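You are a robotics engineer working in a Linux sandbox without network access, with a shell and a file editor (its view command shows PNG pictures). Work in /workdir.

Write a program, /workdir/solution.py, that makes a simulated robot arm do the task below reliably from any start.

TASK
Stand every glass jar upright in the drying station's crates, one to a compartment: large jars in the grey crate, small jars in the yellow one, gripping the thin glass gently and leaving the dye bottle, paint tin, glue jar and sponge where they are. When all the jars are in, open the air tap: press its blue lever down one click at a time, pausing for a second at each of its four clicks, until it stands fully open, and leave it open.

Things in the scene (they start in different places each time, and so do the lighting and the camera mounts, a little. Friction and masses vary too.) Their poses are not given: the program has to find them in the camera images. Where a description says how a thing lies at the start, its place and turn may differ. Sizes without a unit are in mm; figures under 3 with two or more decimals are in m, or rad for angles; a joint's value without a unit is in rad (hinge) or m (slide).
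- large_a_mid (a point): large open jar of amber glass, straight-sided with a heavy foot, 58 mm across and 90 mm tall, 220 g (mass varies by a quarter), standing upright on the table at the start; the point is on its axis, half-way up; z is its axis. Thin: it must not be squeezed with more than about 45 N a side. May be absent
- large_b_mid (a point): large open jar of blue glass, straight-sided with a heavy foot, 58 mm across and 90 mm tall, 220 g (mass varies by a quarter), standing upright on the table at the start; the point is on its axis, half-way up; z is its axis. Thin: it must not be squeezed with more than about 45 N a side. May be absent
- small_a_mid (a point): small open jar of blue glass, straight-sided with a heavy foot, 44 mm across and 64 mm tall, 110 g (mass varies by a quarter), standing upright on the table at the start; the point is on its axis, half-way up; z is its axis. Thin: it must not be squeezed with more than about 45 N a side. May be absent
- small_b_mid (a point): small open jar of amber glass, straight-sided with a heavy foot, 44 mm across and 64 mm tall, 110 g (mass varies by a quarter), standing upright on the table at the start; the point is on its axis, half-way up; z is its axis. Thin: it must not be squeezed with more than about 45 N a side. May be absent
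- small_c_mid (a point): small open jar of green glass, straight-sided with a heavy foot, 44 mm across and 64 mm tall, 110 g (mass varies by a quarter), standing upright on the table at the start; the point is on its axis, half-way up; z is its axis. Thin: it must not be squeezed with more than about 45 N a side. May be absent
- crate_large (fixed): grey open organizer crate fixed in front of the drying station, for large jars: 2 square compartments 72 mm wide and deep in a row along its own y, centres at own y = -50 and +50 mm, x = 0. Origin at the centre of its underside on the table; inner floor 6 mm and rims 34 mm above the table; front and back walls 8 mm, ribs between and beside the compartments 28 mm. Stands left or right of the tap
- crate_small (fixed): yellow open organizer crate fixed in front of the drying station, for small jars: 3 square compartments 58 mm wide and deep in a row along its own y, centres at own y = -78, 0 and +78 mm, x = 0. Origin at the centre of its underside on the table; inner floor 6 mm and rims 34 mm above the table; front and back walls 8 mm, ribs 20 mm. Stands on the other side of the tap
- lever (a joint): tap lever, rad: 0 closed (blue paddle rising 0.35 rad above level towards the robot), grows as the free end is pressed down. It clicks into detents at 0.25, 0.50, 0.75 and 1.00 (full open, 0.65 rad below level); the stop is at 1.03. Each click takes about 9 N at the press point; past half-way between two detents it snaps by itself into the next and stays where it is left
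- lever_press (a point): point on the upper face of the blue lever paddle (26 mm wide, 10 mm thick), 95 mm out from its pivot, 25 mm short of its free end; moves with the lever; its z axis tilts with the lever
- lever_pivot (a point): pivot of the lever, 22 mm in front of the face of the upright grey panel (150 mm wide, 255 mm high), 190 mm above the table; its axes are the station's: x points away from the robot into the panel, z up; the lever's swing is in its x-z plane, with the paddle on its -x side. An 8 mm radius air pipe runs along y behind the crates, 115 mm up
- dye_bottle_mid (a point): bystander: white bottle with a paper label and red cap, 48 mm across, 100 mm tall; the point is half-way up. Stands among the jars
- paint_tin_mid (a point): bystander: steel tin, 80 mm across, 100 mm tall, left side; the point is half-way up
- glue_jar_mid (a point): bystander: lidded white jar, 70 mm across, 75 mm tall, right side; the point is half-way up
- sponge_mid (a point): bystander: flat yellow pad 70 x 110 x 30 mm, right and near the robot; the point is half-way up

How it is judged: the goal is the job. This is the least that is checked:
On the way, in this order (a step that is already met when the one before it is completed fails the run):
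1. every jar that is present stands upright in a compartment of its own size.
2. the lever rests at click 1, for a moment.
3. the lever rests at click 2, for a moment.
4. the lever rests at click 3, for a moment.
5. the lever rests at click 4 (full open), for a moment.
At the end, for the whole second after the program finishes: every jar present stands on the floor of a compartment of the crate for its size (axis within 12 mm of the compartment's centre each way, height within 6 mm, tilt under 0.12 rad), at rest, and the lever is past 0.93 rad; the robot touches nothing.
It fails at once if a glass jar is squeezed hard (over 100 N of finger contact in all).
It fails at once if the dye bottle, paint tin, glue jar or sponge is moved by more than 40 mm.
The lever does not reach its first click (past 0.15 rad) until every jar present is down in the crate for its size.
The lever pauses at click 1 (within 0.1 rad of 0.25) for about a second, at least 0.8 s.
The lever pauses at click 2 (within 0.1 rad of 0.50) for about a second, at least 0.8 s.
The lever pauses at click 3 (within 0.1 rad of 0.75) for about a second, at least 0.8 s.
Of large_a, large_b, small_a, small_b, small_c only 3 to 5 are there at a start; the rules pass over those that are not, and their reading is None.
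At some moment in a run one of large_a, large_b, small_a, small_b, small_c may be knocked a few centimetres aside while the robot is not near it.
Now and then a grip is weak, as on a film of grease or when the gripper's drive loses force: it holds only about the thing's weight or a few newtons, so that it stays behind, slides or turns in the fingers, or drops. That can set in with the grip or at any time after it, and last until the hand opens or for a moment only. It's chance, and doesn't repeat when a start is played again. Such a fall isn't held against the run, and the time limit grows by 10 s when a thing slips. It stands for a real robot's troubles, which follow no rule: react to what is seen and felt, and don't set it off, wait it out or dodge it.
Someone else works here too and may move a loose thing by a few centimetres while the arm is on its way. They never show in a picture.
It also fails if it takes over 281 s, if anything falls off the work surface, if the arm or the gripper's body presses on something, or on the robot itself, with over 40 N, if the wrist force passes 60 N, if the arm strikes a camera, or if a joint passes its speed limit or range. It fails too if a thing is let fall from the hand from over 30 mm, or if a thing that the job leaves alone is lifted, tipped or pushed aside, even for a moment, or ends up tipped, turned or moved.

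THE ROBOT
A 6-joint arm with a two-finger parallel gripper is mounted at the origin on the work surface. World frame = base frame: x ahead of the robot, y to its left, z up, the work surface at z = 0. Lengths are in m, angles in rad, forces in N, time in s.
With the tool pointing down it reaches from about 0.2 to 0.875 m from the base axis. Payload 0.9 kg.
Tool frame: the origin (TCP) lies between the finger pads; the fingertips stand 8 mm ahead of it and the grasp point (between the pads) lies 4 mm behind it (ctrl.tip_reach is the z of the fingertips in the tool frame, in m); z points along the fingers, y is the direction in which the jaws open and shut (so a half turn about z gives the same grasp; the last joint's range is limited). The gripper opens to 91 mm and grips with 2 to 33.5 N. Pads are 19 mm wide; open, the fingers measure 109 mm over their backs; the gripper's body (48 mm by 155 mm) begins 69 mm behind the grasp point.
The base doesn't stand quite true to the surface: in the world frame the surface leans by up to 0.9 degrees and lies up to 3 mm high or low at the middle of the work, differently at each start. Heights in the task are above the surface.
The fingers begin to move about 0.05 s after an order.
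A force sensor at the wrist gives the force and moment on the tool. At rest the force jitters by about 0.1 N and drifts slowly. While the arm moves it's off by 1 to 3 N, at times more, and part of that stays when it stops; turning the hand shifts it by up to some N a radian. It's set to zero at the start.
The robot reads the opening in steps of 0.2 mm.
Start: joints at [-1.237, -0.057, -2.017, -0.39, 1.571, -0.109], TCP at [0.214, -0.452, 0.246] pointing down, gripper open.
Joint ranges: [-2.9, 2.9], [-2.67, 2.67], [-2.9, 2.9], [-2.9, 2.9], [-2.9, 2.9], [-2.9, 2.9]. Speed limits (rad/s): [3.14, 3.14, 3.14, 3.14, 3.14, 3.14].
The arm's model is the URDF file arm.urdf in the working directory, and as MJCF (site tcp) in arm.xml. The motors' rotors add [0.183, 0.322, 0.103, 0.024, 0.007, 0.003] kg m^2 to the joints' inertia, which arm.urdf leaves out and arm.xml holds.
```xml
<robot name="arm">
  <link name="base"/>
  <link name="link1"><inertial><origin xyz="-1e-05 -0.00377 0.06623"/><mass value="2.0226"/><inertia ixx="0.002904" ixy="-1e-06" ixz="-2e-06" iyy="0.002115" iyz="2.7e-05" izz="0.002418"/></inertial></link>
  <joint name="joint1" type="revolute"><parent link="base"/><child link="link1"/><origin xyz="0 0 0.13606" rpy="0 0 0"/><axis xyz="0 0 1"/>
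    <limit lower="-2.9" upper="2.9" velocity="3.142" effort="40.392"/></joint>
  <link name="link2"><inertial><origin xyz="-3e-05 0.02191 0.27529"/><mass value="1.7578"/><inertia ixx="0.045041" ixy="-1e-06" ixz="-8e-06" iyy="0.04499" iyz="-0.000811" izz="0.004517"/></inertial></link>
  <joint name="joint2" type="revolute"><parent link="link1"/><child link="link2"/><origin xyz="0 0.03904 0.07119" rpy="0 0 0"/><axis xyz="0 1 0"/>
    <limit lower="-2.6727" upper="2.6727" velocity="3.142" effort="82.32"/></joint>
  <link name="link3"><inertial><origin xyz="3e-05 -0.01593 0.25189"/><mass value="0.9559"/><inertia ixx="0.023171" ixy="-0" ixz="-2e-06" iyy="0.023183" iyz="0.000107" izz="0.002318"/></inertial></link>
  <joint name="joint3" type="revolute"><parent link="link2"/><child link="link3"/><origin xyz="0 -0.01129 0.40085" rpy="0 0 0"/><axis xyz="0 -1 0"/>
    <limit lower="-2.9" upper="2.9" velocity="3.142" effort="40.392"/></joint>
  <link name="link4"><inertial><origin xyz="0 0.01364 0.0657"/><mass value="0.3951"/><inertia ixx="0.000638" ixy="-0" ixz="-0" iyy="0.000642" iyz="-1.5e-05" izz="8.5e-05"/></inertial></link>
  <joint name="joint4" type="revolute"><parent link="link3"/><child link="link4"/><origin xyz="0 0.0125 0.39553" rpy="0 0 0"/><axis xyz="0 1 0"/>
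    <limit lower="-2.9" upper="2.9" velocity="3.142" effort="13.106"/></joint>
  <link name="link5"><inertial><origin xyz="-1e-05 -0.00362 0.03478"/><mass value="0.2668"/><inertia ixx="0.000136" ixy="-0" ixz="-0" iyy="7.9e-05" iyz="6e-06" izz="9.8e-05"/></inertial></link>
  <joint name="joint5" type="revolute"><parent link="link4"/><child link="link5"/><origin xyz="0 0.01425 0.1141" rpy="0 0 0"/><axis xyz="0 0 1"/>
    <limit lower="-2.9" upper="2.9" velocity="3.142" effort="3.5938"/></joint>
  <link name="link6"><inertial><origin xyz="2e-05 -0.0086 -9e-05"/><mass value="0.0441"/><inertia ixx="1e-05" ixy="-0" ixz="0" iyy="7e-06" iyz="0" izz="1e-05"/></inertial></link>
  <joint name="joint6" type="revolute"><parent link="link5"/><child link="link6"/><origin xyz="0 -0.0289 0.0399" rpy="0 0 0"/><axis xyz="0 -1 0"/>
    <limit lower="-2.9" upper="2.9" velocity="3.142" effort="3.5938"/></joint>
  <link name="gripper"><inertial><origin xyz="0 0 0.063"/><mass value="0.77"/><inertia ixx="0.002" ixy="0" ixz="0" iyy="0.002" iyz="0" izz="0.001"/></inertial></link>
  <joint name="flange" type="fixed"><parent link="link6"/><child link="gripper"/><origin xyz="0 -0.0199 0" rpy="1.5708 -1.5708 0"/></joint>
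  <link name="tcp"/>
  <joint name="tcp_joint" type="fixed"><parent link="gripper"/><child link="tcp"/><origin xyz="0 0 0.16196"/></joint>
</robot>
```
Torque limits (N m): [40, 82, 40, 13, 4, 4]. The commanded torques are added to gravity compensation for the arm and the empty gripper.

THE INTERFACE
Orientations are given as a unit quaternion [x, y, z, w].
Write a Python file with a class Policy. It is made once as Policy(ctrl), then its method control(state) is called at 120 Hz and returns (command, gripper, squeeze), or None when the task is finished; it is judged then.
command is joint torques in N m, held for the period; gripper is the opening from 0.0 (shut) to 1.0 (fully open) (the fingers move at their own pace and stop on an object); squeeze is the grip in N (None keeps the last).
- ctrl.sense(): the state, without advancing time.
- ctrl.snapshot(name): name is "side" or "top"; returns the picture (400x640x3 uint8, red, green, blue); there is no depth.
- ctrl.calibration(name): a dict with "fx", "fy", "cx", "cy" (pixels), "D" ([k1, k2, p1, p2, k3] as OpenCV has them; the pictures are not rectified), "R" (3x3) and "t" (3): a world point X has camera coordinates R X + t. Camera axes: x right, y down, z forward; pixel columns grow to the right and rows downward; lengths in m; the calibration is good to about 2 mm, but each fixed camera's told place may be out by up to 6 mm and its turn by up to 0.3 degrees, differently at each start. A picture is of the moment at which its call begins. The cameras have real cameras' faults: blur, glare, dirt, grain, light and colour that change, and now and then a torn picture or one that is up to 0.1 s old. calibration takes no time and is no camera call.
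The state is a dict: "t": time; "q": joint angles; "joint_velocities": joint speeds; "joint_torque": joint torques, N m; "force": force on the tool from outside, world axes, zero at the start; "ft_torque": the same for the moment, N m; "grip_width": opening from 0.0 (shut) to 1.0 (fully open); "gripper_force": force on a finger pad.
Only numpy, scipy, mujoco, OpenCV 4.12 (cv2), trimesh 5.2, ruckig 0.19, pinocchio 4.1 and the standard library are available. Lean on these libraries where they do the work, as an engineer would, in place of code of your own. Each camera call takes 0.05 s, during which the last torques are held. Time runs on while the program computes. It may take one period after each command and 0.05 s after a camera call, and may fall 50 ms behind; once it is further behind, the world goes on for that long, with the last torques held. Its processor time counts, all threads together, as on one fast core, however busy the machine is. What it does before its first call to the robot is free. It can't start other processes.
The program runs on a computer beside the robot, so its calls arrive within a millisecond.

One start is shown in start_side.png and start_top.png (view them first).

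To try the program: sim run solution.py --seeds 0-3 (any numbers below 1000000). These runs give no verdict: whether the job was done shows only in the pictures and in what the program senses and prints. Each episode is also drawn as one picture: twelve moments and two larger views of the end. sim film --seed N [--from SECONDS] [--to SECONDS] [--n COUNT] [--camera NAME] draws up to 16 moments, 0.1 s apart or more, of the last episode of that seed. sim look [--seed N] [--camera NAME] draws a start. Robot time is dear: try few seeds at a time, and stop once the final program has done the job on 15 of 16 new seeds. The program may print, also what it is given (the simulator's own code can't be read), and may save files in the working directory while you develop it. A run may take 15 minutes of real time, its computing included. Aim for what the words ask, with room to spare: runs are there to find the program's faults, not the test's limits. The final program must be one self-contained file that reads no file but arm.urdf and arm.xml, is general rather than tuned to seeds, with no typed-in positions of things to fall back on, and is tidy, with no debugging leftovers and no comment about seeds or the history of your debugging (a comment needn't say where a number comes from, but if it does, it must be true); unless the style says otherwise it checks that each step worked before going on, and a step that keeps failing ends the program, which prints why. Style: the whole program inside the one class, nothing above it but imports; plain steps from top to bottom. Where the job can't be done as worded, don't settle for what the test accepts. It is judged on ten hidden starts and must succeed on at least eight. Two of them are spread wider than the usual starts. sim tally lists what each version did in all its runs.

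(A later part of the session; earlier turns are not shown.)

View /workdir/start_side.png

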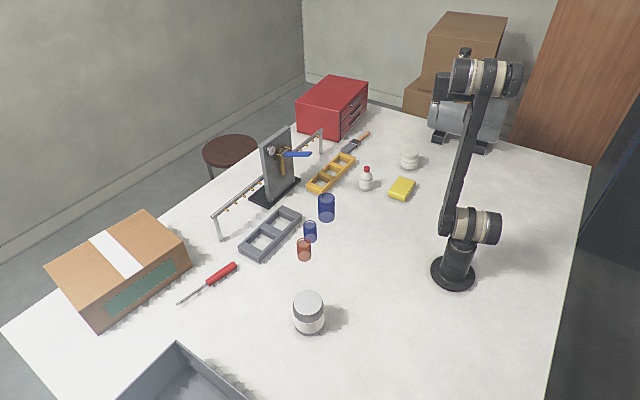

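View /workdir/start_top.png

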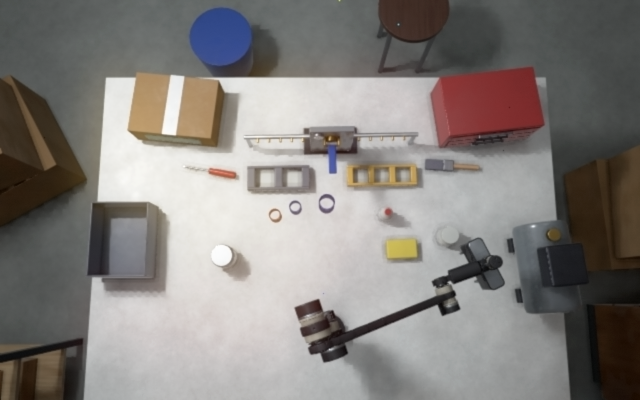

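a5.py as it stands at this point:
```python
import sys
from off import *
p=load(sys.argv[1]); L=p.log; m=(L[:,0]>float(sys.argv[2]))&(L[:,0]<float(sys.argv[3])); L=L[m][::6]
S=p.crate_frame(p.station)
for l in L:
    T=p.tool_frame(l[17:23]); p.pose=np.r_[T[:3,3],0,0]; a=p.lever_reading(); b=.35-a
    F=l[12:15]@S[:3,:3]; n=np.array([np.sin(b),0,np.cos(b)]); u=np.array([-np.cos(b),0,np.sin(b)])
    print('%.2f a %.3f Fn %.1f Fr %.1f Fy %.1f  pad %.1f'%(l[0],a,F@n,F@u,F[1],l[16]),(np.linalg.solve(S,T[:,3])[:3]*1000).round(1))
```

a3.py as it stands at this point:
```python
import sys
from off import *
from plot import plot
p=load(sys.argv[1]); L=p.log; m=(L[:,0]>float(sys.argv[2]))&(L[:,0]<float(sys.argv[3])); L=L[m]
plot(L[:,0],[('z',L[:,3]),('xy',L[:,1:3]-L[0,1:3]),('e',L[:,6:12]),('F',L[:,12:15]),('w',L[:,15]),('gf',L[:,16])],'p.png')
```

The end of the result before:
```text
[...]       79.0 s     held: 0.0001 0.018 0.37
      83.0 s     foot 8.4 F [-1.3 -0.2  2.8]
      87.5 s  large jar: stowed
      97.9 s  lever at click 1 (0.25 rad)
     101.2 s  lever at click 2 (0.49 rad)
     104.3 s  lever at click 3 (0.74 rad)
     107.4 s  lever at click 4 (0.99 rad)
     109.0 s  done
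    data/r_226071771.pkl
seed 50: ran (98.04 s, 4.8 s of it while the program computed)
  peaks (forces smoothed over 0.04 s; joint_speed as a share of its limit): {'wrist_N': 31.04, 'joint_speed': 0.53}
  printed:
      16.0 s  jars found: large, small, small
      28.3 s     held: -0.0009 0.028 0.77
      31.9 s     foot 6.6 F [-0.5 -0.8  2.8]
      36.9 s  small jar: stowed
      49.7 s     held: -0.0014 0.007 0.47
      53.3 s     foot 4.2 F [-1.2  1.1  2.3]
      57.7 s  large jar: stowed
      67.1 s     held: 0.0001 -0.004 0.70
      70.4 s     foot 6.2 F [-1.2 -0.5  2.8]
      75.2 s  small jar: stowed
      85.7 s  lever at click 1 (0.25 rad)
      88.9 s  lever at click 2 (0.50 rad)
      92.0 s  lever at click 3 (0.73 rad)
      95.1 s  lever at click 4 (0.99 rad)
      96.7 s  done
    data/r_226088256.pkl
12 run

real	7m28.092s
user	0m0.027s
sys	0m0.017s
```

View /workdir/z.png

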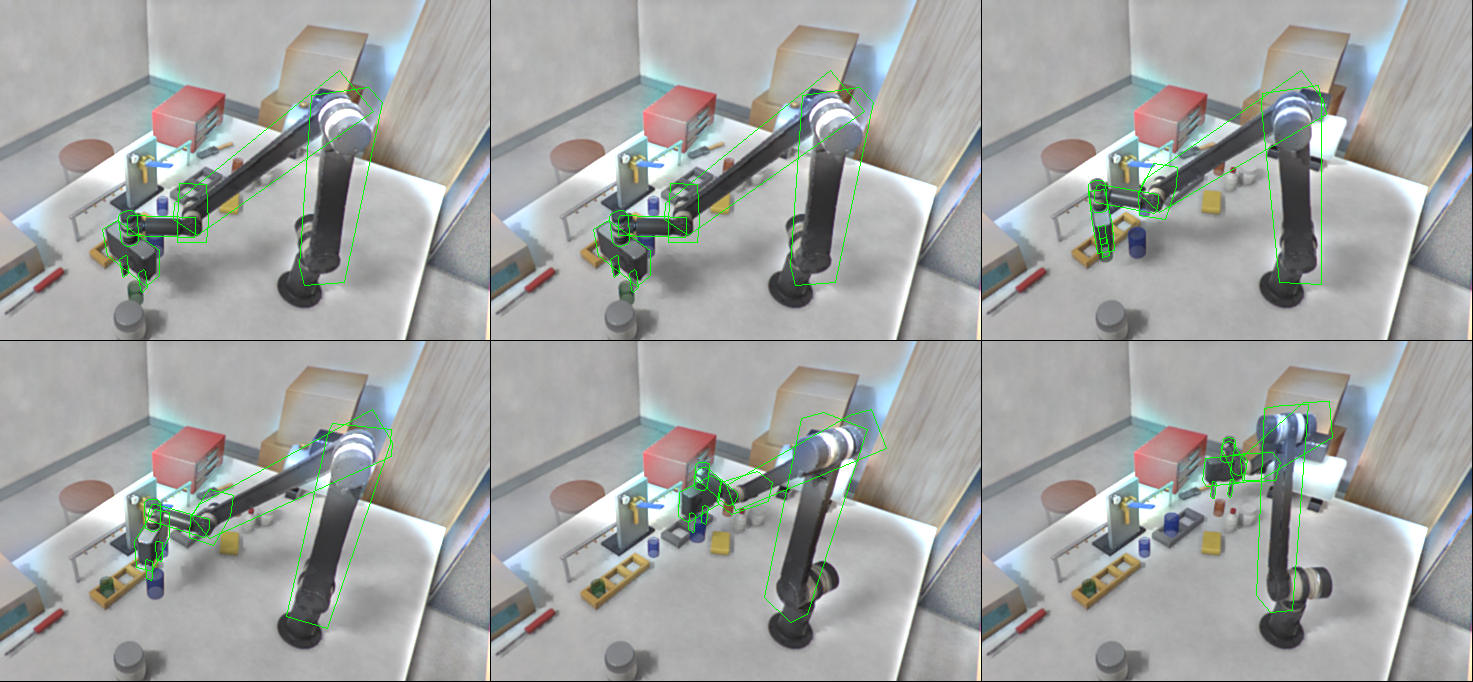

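```bash
cd /workdir; python a5.py data/r_225925333.pkl 79.8 93 | awk 'NR%2==0'; python a3.py data/r_225933171.pkl 37 48
```

View /workdir/p.png

```text
79.86 a 0.040 Fn 7.4 Fr 4.7 Fy 0.1  pad 4.1 [-88.8  -0.3 238.8]
79.96 a 0.048 Fn 10.1 Fr 5.9 Fy 0.2  pad 5.4 [-89.1  -0.3 238. ]
80.06 a 0.058 Fn 12.7 Fr 7.3 Fy 0.3  pad 6.7 [-89.5  -0.3 237. ]
80.16 a 0.070 Fn 14.7 Fr 7.9 Fy 0.3  pad 7.7 [-89.9  -0.4 235.8]
80.26 a 0.082 Fn 16.5 Fr 8.3 Fy 0.4  pad 8.7 [-90.4  -0.4 234.6]
80.36 a 0.097 Fn 18.1 Fr 9.6 Fy 0.5  pad 9.3 [-90.8  -0.4 233.1]
80.46 a 0.115 Fn 19.9 Fr 9.7 Fy 0.7  pad 11.1 [-91.4  -0.4 231.3]
80.56 a 0.140 Fn 21.9 Fr 12.9 Fy 1.0  pad 11.0 [-92.   -0.4 228.8]
80.66 a 0.170 Fn 20.9 Fr 11.3 Fy 1.1  pad 10.2 [-92.9  -0.4 225.7]
80.76 a 0.205 Fn 19.4 Fr 9.3 Fy 0.2  pad 9.8 [-93.7  -0.4 222.1]
80.86 a 0.237 Fn 16.1 Fr 7.4 Fy -0.1  pad 6.6 [-94.4  -0.4 218.9]
80.96 a 0.256 Fn 11.7 Fr 4.6 Fy -0.2  pad 5.5 [-94.8  -0.4 217. ]
81.06 a 0.267 Fn 9.2 Fr 3.6 Fy -0.2  pad 4.3 [-95.   -0.4 215.8]
81.16 a 0.273 Fn 7.4 Fr 2.8 Fy -0.6  pad 3.7 [-95.1  -0.4 215.2]
81.26 a 0.277 Fn 5.8 Fr 2.6 Fy -0.8  pad 2.7 [-95.2  -0.4 214.8]
81.36 a 0.277 Fn 4.4 Fr 1.9 Fy -0.9  pad 2.2 [-95.2  -0.4 214.8]
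81.46 a 0.277 Fn 4.0 Fr 2.0 Fy -1.0  pad 2.1 [-95.2  -0.4 214.8]
81.56 a 0.277 Fn 3.5 Fr 2.3 Fy -1.0  pad 1.7 [-95.2  -0.4 214.8]
81.66 a 0.276 Fn 2.0 Fr 1.8 Fy -1.1  pad 0.9 [-95.1  -0.3 214.9]
81.76 a 0.264 Fn -1.2 Fr 0.6 Fy -0.5  pad 0.0 [-93.9   3.  216.1]
81.86 a 0.225 Fn -0.9 Fr 0.3 Fy -0.5  pad 0.0 [-92.4   2.7 220.1]
81.96 a 0.195 Fn -0.4 Fr -0.0 Fy -0.4  pad 0.0 [-92.2   1.3 223.2]
82.06 a 0.185 Fn -0.2 Fr -0.2 Fy -0.0  pad 0.0 [-92.2   0.8 224.2]
82.16 a 0.186 Fn -0.6 Fr -0.0 Fy -0.1  pad 0.0 [-92.3   0.2 224.1]
82.26 a 0.186 Fn -0.7 Fr 0.2 Fy -0.2  pad 0.0 [-92.4   0.1 224.1]
82.36 a 0.185 Fn -0.5 Fr 0.2 Fy -0.2  pad 0.0 [-92.4  -0.  224.1]
82.46 a 0.185 Fn -0.6 Fr 0.1 Fy -0.2  pad 0.0 [-92.4  -0.1 224.1]
82.56 a 0.194 Fn -0.6 Fr 0.0 Fy 0.0  pad 0.0 [-93.1  -0.  223.3]
82.66 a 0.213 Fn -0.5 Fr -0.2 Fy -0.6  pad 0.0 [-94.4   0.2 221.3]
82.76 a 0.231 Fn -0.5 Fr 0.1 Fy -0.2  pad 0.0 [-95.2   0.3 219.4]
82.86 a 0.248 Fn -0.2 Fr 0.1 Fy 0.1  pad 0.0 [-94.9   0.2 217.7]
82.96 a 0.264 Fn -0.5 Fr 0.2 Fy -0.3  pad 0.2 [-94.6   0.1 216.1]
83.06 a 0.266 Fn 2.0 Fr 1.7 Fy 0.0  pad 1.4 [-94.6   0.1 215.9]
83.16 a 0.266 Fn 2.5 Fr 1.7 Fy 0.2  pad 1.7 [-94.6   0.1 215.8]
83.26 a 0.270 Fn 5.1 Fr 3.4 Fy 0.4  pad 3.2 [-94.6   0.1 215.4]
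83.36 a 0.278 Fn 8.1 Fr 5.1 Fy 0.3  pad 4.7 [-94.7   0.1 214.7]
83.46 a 0.287 Fn 11.3 Fr 6.8 Fy 0.7  pad 6.4 [-94.7   0.2 213.7]
83.56 a 0.299 Fn 15.0 Fr 8.9 Fy 1.5  pad 8.2 [-94.9   0.1 212.5]
83.66 a 0.315 Fn 18.4 Fr 10.6 Fy 1.7  pad 9.8 [-95.   0. 211.]
83.76 a 0.332 Fn 20.3 Fr 11.6 Fy 2.0  pad 10.4 [-95.2   0.  209.4]
83.86 a 0.351 Fn 21.4 Fr 12.1 Fy 2.3  pad 12.2 [-95.3   0.  207.6]
83.96 a 0.375 Fn 24.1 Fr 13.3 Fy 2.8  pad 12.1 [-95.3   0.  205.3]
84.06 a 0.403 Fn 23.2 Fr 11.7 Fy 2.7  pad 11.5 [-95.3  -0.  202.7]
84.16 a 0.437 Fn 21.7 Fr 10.3 Fy 2.2  pad 10.9 [-95.3  -0.  199.7]
84.26 a 0.468 Fn 18.4 Fr 8.1 Fy 1.9  pad 8.1 [-95.2  -0.  197. ]
84.36 a 0.488 Fn 14.2 Fr 6.3 Fy 1.6  pad 6.7 [-95.1  -0.1 195.3]
84.46 a 0.501 Fn 11.9 Fr 5.3 Fy 1.3  pad 6.0 [-95.   -0.1 194.2]
84.56 a 0.510 Fn 10.9 Fr 4.7 Fy 1.3  pad 5.7 [-94.9  -0.1 193.4]
84.66 a 0.516 Fn 10.3 Fr 4.5 Fy 1.1  pad 5.0 [-94.9  -0.1 192.9]
84.76 a 0.517 Fn 7.4 Fr 3.3 Fy 0.9  pad 3.6 [-94.9  -0.1 192.8]
84.86 a 0.517 Fn 6.3 Fr 2.8 Fy 0.8  pad 3.3 [-94.9  -0.1 192.8]
84.96 a 0.517 Fn 6.1 Fr 2.6 Fy 0.7  pad 3.2 [-94.9  -0.1 192.8]
85.06 a 0.517 Fn 6.0 Fr 2.7 Fy 0.7  pad 3.2 [-94.9  -0.1 192.8]
85.16 a 0.516 Fn 4.8 Fr 2.3 Fy 0.7  pad 1.9 [-94.9  -0.1 192.9]
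85.26 a 0.503 Fn 0.3 Fr 0.8 Fy -0.0  pad 0.0 [-94.6  -0.3 194. ]
85.36 a 0.468 Fn -0.5 Fr -0.1 Fy -0.3  pad 0.0 [-94.6  -1.4 197. ]
85.46 a 0.448 Fn 0.2 Fr 0.8 Fy -0.7  pad 0.0 [-94.8  -0.6 198.7]
85.56 a 0.445 Fn -0.4 Fr 0.4 Fy -0.3  pad 0.0 [-94.5   1.  199. ]
85.66 a 0.439 Fn -0.4 Fr 0.4 Fy 0.2  pad 0.0 [-94.5   0.7 199.6]
85.76 a 0.435 Fn -0.3 Fr 0.3 Fy -0.2  pad 0.0 [-94.6  -0.3 199.9]
85.86 a 0.435 Fn -0.7 Fr 0.3 Fy -0.2  pad 0.0 [-94.6   0.  199.8]
85.96 a 0.440 Fn -0.5 Fr 0.2 Fy -0.1  pad 0.0 [-94.7  -0.3 199.4]
86.06 a 0.466 Fn -0.0 Fr 0.4 Fy -0.2  pad 0.0 [-95.3  -0.1 197.2]
86.16 a 0.494 Fn -0.2 Fr 0.5 Fy -0.5  pad 0.0 [-95.8  -0.1 194.8]
86.26 a 0.500 Fn 2.4 Fr 1.7 Fy -0.0  pad 1.6 [-95.7  -0.1 194.3]
86.36 a 0.501 Fn 3.1 Fr 2.0 Fy -0.1  pad 2.2 [-95.7  -0.  194.2]
86.46 a 0.506 Fn 6.1 Fr 2.9 Fy 0.1  pad 3.9 [-95.6  -0.1 193.8]
86.56 a 0.515 Fn 10.5 Fr 5.0 Fy 0.2  pad 6.1 [-95.5  -0.1 193. ]
86.66 a 0.526 Fn 14.8 Fr 7.0 Fy 1.1  pad 8.2 [-95.3  -0.1 192.1]
86.76 a 0.540 Fn 19.3 Fr 9.1 Fy 1.4  pad 10.4 [-95.   -0.1 190.9]
86.86 a 0.557 Fn 23.1 Fr 10.6 Fy 1.5  pad 12.2 [-94.8  -0.1 189.4]
86.96 a 0.576 Fn 24.0 Fr 10.9 Fy 1.0  pad 12.4 [-94.6  -0.1 187.9]
87.06 a 0.602 Fn 28.0 Fr 11.9 Fy 2.2  pad 14.5 [-94.1  -0.1 185.7]
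87.16 a 0.635 Fn 27.9 Fr 11.2 Fy 2.0  pad 13.8 [-93.5  -0.2 183. ]
87.26 a 0.673 Fn 25.5 Fr 10.1 Fy 2.2  pad 13.1 [-92.7  -0.2 179.9]
87.36 a 0.706 Fn 20.3 Fr 8.1 Fy 1.4  pad 9.2 [-91.9  -0.2 177.1]
87.46 a 0.729 Fn 15.8 Fr 6.9 Fy 1.4  pad 7.4 [-91.4  -0.2 175.3]
87.56 a 0.743 Fn 12.8 Fr 6.1 Fy 1.2  pad 6.2 [-91.   -0.2 174.2]
87.66 a 0.752 Fn 11.5 Fr 6.0 Fy 1.2  pad 5.7 [-90.7  -0.3 173.5]
87.76 a 0.759 Fn 11.3 Fr 6.6 Fy 0.6  pad 5.8 [-90.5  -0.2 173. ]
87.86 a 0.765 Fn 11.6 Fr 6.6 Fy 0.3  pad 5.7 [-90.3  -0.2 172.5]
87.96 a 0.766 Fn 8.7 Fr 5.8 Fy -0.0  pad 4.2 [-90.3  -0.2 172.4]
88.06 a 0.767 Fn 8.1 Fr 5.7 Fy -0.2  pad 4.2 [-90.2  -0.1 172.4]
88.16 a 0.767 Fn 7.7 Fr 6.1 Fy -0.1  pad 4.0 [-90.2  -0.1 172.4]
88.26 a 0.767 Fn 7.5 Fr 6.4 Fy -0.2  pad 4.0 [-90.1  -0.1 172.4]
88.36 a 0.766 Fn 7.5 Fr 6.3 Fy -0.2  pad 3.8 [-90.1  -0.1 172.4]
88.46 a 0.740 Fn 0.8 Fr 2.1 Fy 0.3  pad 0.0 [-87.8   0.4 174.5]
88.56 a 0.692 Fn -0.7 Fr 0.3 Fy 0.1  pad 0.0 [-85.9   2.1 178.3]
88.66 a 0.672 Fn -0.1 Fr 0.5 Fy -0.6  pad 0.0 [-86.6   0.9 179.9]
88.76 a 0.676 Fn -1.0 Fr 0.6 Fy -0.3  pad 0.0 [-87.8   0.4 179.6]
88.86 a 0.679 Fn -0.9 Fr 0.4 Fy -0.3  pad 0.0 [-89.4   0.4 179.4]
88.96 a 0.681 Fn -0.7 Fr 0.4 Fy -0.2  pad 0.0 [-90.2   0.2 179.2]
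89.06 a 0.681 Fn -0.3 Fr 0.3 Fy -0.1  pad 0.0 [-90.3   0.1 179.2]
89.16 a 0.694 Fn -0.3 Fr 0.4 Fy 0.1  pad 0.0 [-90.6   0.2 178.1]
89.26 a 0.722 Fn -0.4 Fr 0.1 Fy -0.2  pad 0.0 [-90.7   0.3 175.9]
89.36 a 0.739 Fn 2.2 Fr 0.3 Fy -0.1  pad 1.9 [-90.6   0.2 174.6]
89.46 a 0.739 Fn 3.0 Fr 0.4 Fy 0.1  pad 1.7 [-90.6   0.2 174.6]
89.56 a 0.743 Fn 5.3 Fr 0.7 Fy 0.2  pad 3.6 [-90.5   0.2 174.3]
89.66 a 0.751 Fn 9.9 Fr 1.8 Fy 0.9  pad 5.9 [-90.2   0.2 173.6]
89.76 a 0.763 Fn 14.6 Fr 3.4 Fy 1.2  pad 8.3 [-89.7   0.2 172.7]
89.86 a 0.777 Fn 18.8 Fr 3.9 Fy 1.7  pad 10.4 [-89.3   0.2 171.6]
89.96 a 0.795 Fn 22.9 Fr 4.6 Fy 2.2  pad 12.4 [-88.7   0.1 170.2]
90.06 a 0.817 Fn 26.5 Fr 5.1 Fy 2.8  pad 13.7 [-87.9   0.1 168.6]
90.16 a 0.843 Fn 27.5 Fr 5.3 Fy 3.0  pad 13.9 [-87.    0.1 166.6]
90.26 a 0.875 Fn 26.5 Fr 4.4 Fy 2.5  pad 12.8 [-85.9   0.1 164.3]
90.36 a 0.910 Fn 22.5 Fr 2.9 Fy 2.4  pad 10.8 [-84.6   0.1 161.8]
90.46 a 0.942 Fn 17.4 Fr 2.6 Fy 2.2  pad 8.3 [-83.3   0.1 159.6]
90.56 a 0.965 Fn 13.9 Fr 2.1 Fy 1.5  pad 6.6 [-82.3   0.1 158.1]
90.66 a 0.979 Fn 11.6 Fr 2.3 Fy 1.3  pad 5.6 [-81.7   0.1 157.1]
90.76 a 0.989 Fn 10.4 Fr 2.7 Fy 1.3  pad 5.3 [-81.2   0.1 156.5]
90.86 a 0.997 Fn 10.7 Fr 3.3 Fy 1.3  pad 5.6 [-80.8   0.  155.9]
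90.96 a 1.006 Fn 12.3 Fr 4.2 Fy 1.8  pad 6.6 [-80.3   0.  155.4]
91.06 a 1.009 Fn 15.1 Fr 4.8 Fy 2.2  pad 7.9 [-80.2   0.  155.2]
91.16 a 1.009 Fn 15.3 Fr 4.8 Fy 2.1  pad 7.8 [-80.2   0.  155.2]
91.26 a 1.009 Fn 15.4 Fr 5.1 Fy 2.1  pad 7.8 [-80.1   0.1 155.2]
91.36 a 1.010 Fn 15.9 Fr 5.5 Fy 2.1  pad 8.3 [-80.1   0.1 155.2]
91.46 a 1.009 Fn 16.9 Fr 6.1 Fy 2.2  pad 8.6 [-80.1   0.1 155.2]
91.56 a 1.009 Fn 16.9 Fr 6.3 Fy 2.3  pad 8.5 [-80.1   0.1 155.2]
91.66 a 1.003 Fn 11.3 Fr 7.1 Fy 2.0  pad 4.7 [-80.1   0.  155.6]
91.76 a 0.971 Fn 2.3 Fr 3.7 Fy 0.4  pad 0.5 [-78.5  -0.4 157.7]
91.86 a 0.923 Fn -0.1 Fr -0.1 Fy -0.1  pad 0.0 [-75.7  -1.5 160.9]
91.96 a 0.910 Fn -0.4 Fr 0.3 Fy -0.4  pad 0.0 [-75.7  -1.6 161.8]
92.06 a 0.908 Fn -0.3 Fr -0.4 Fy 0.0  pad 0.0 [-77.2   0.1 161.9]
92.16 a 0.918 Fn 0.0 Fr -0.4 Fy -0.3  pad 0.0 [-78.9   0.3 161.2]
92.26 a 0.928 Fn -0.2 Fr 0.2 Fy -0.5  pad 0.0 [-79.8  -0.6 160.5]
92.36 a 0.944 Fn -0.0 Fr 0.5 Fy 0.0  pad 0.0 [-80.3  -0.3 159.5]
92.46 a 0.971 Fn 1.6 Fr 0.1 Fy -0.4  pad 1.9 [-80.3  -0.2 157.6]
92.56 a 0.968 Fn 1.0 Fr -0.0 Fy -0.4  pad 0.0 [-80.6  -0.1 157.9]
92.66 a 0.958 Fn -0.8 Fr 0.9 Fy -0.3  pad 0.0 [-82.9   0.3 158.6]
92.76 a 0.899 Fn -1.3 Fr 0.3 Fy -0.8  pad 0.0 [-85.5   0.7 162.5]
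92.86 a 0.818 Fn -1.0 Fr 0.1 Fy 0.1  pad 0.0 [-89.5   1.1 168.5]
92.96 a 0.721 Fn -0.8 Fr -0.4 Fy -0.1  pad 0.0 [-95.2   0.6 176. ]
```

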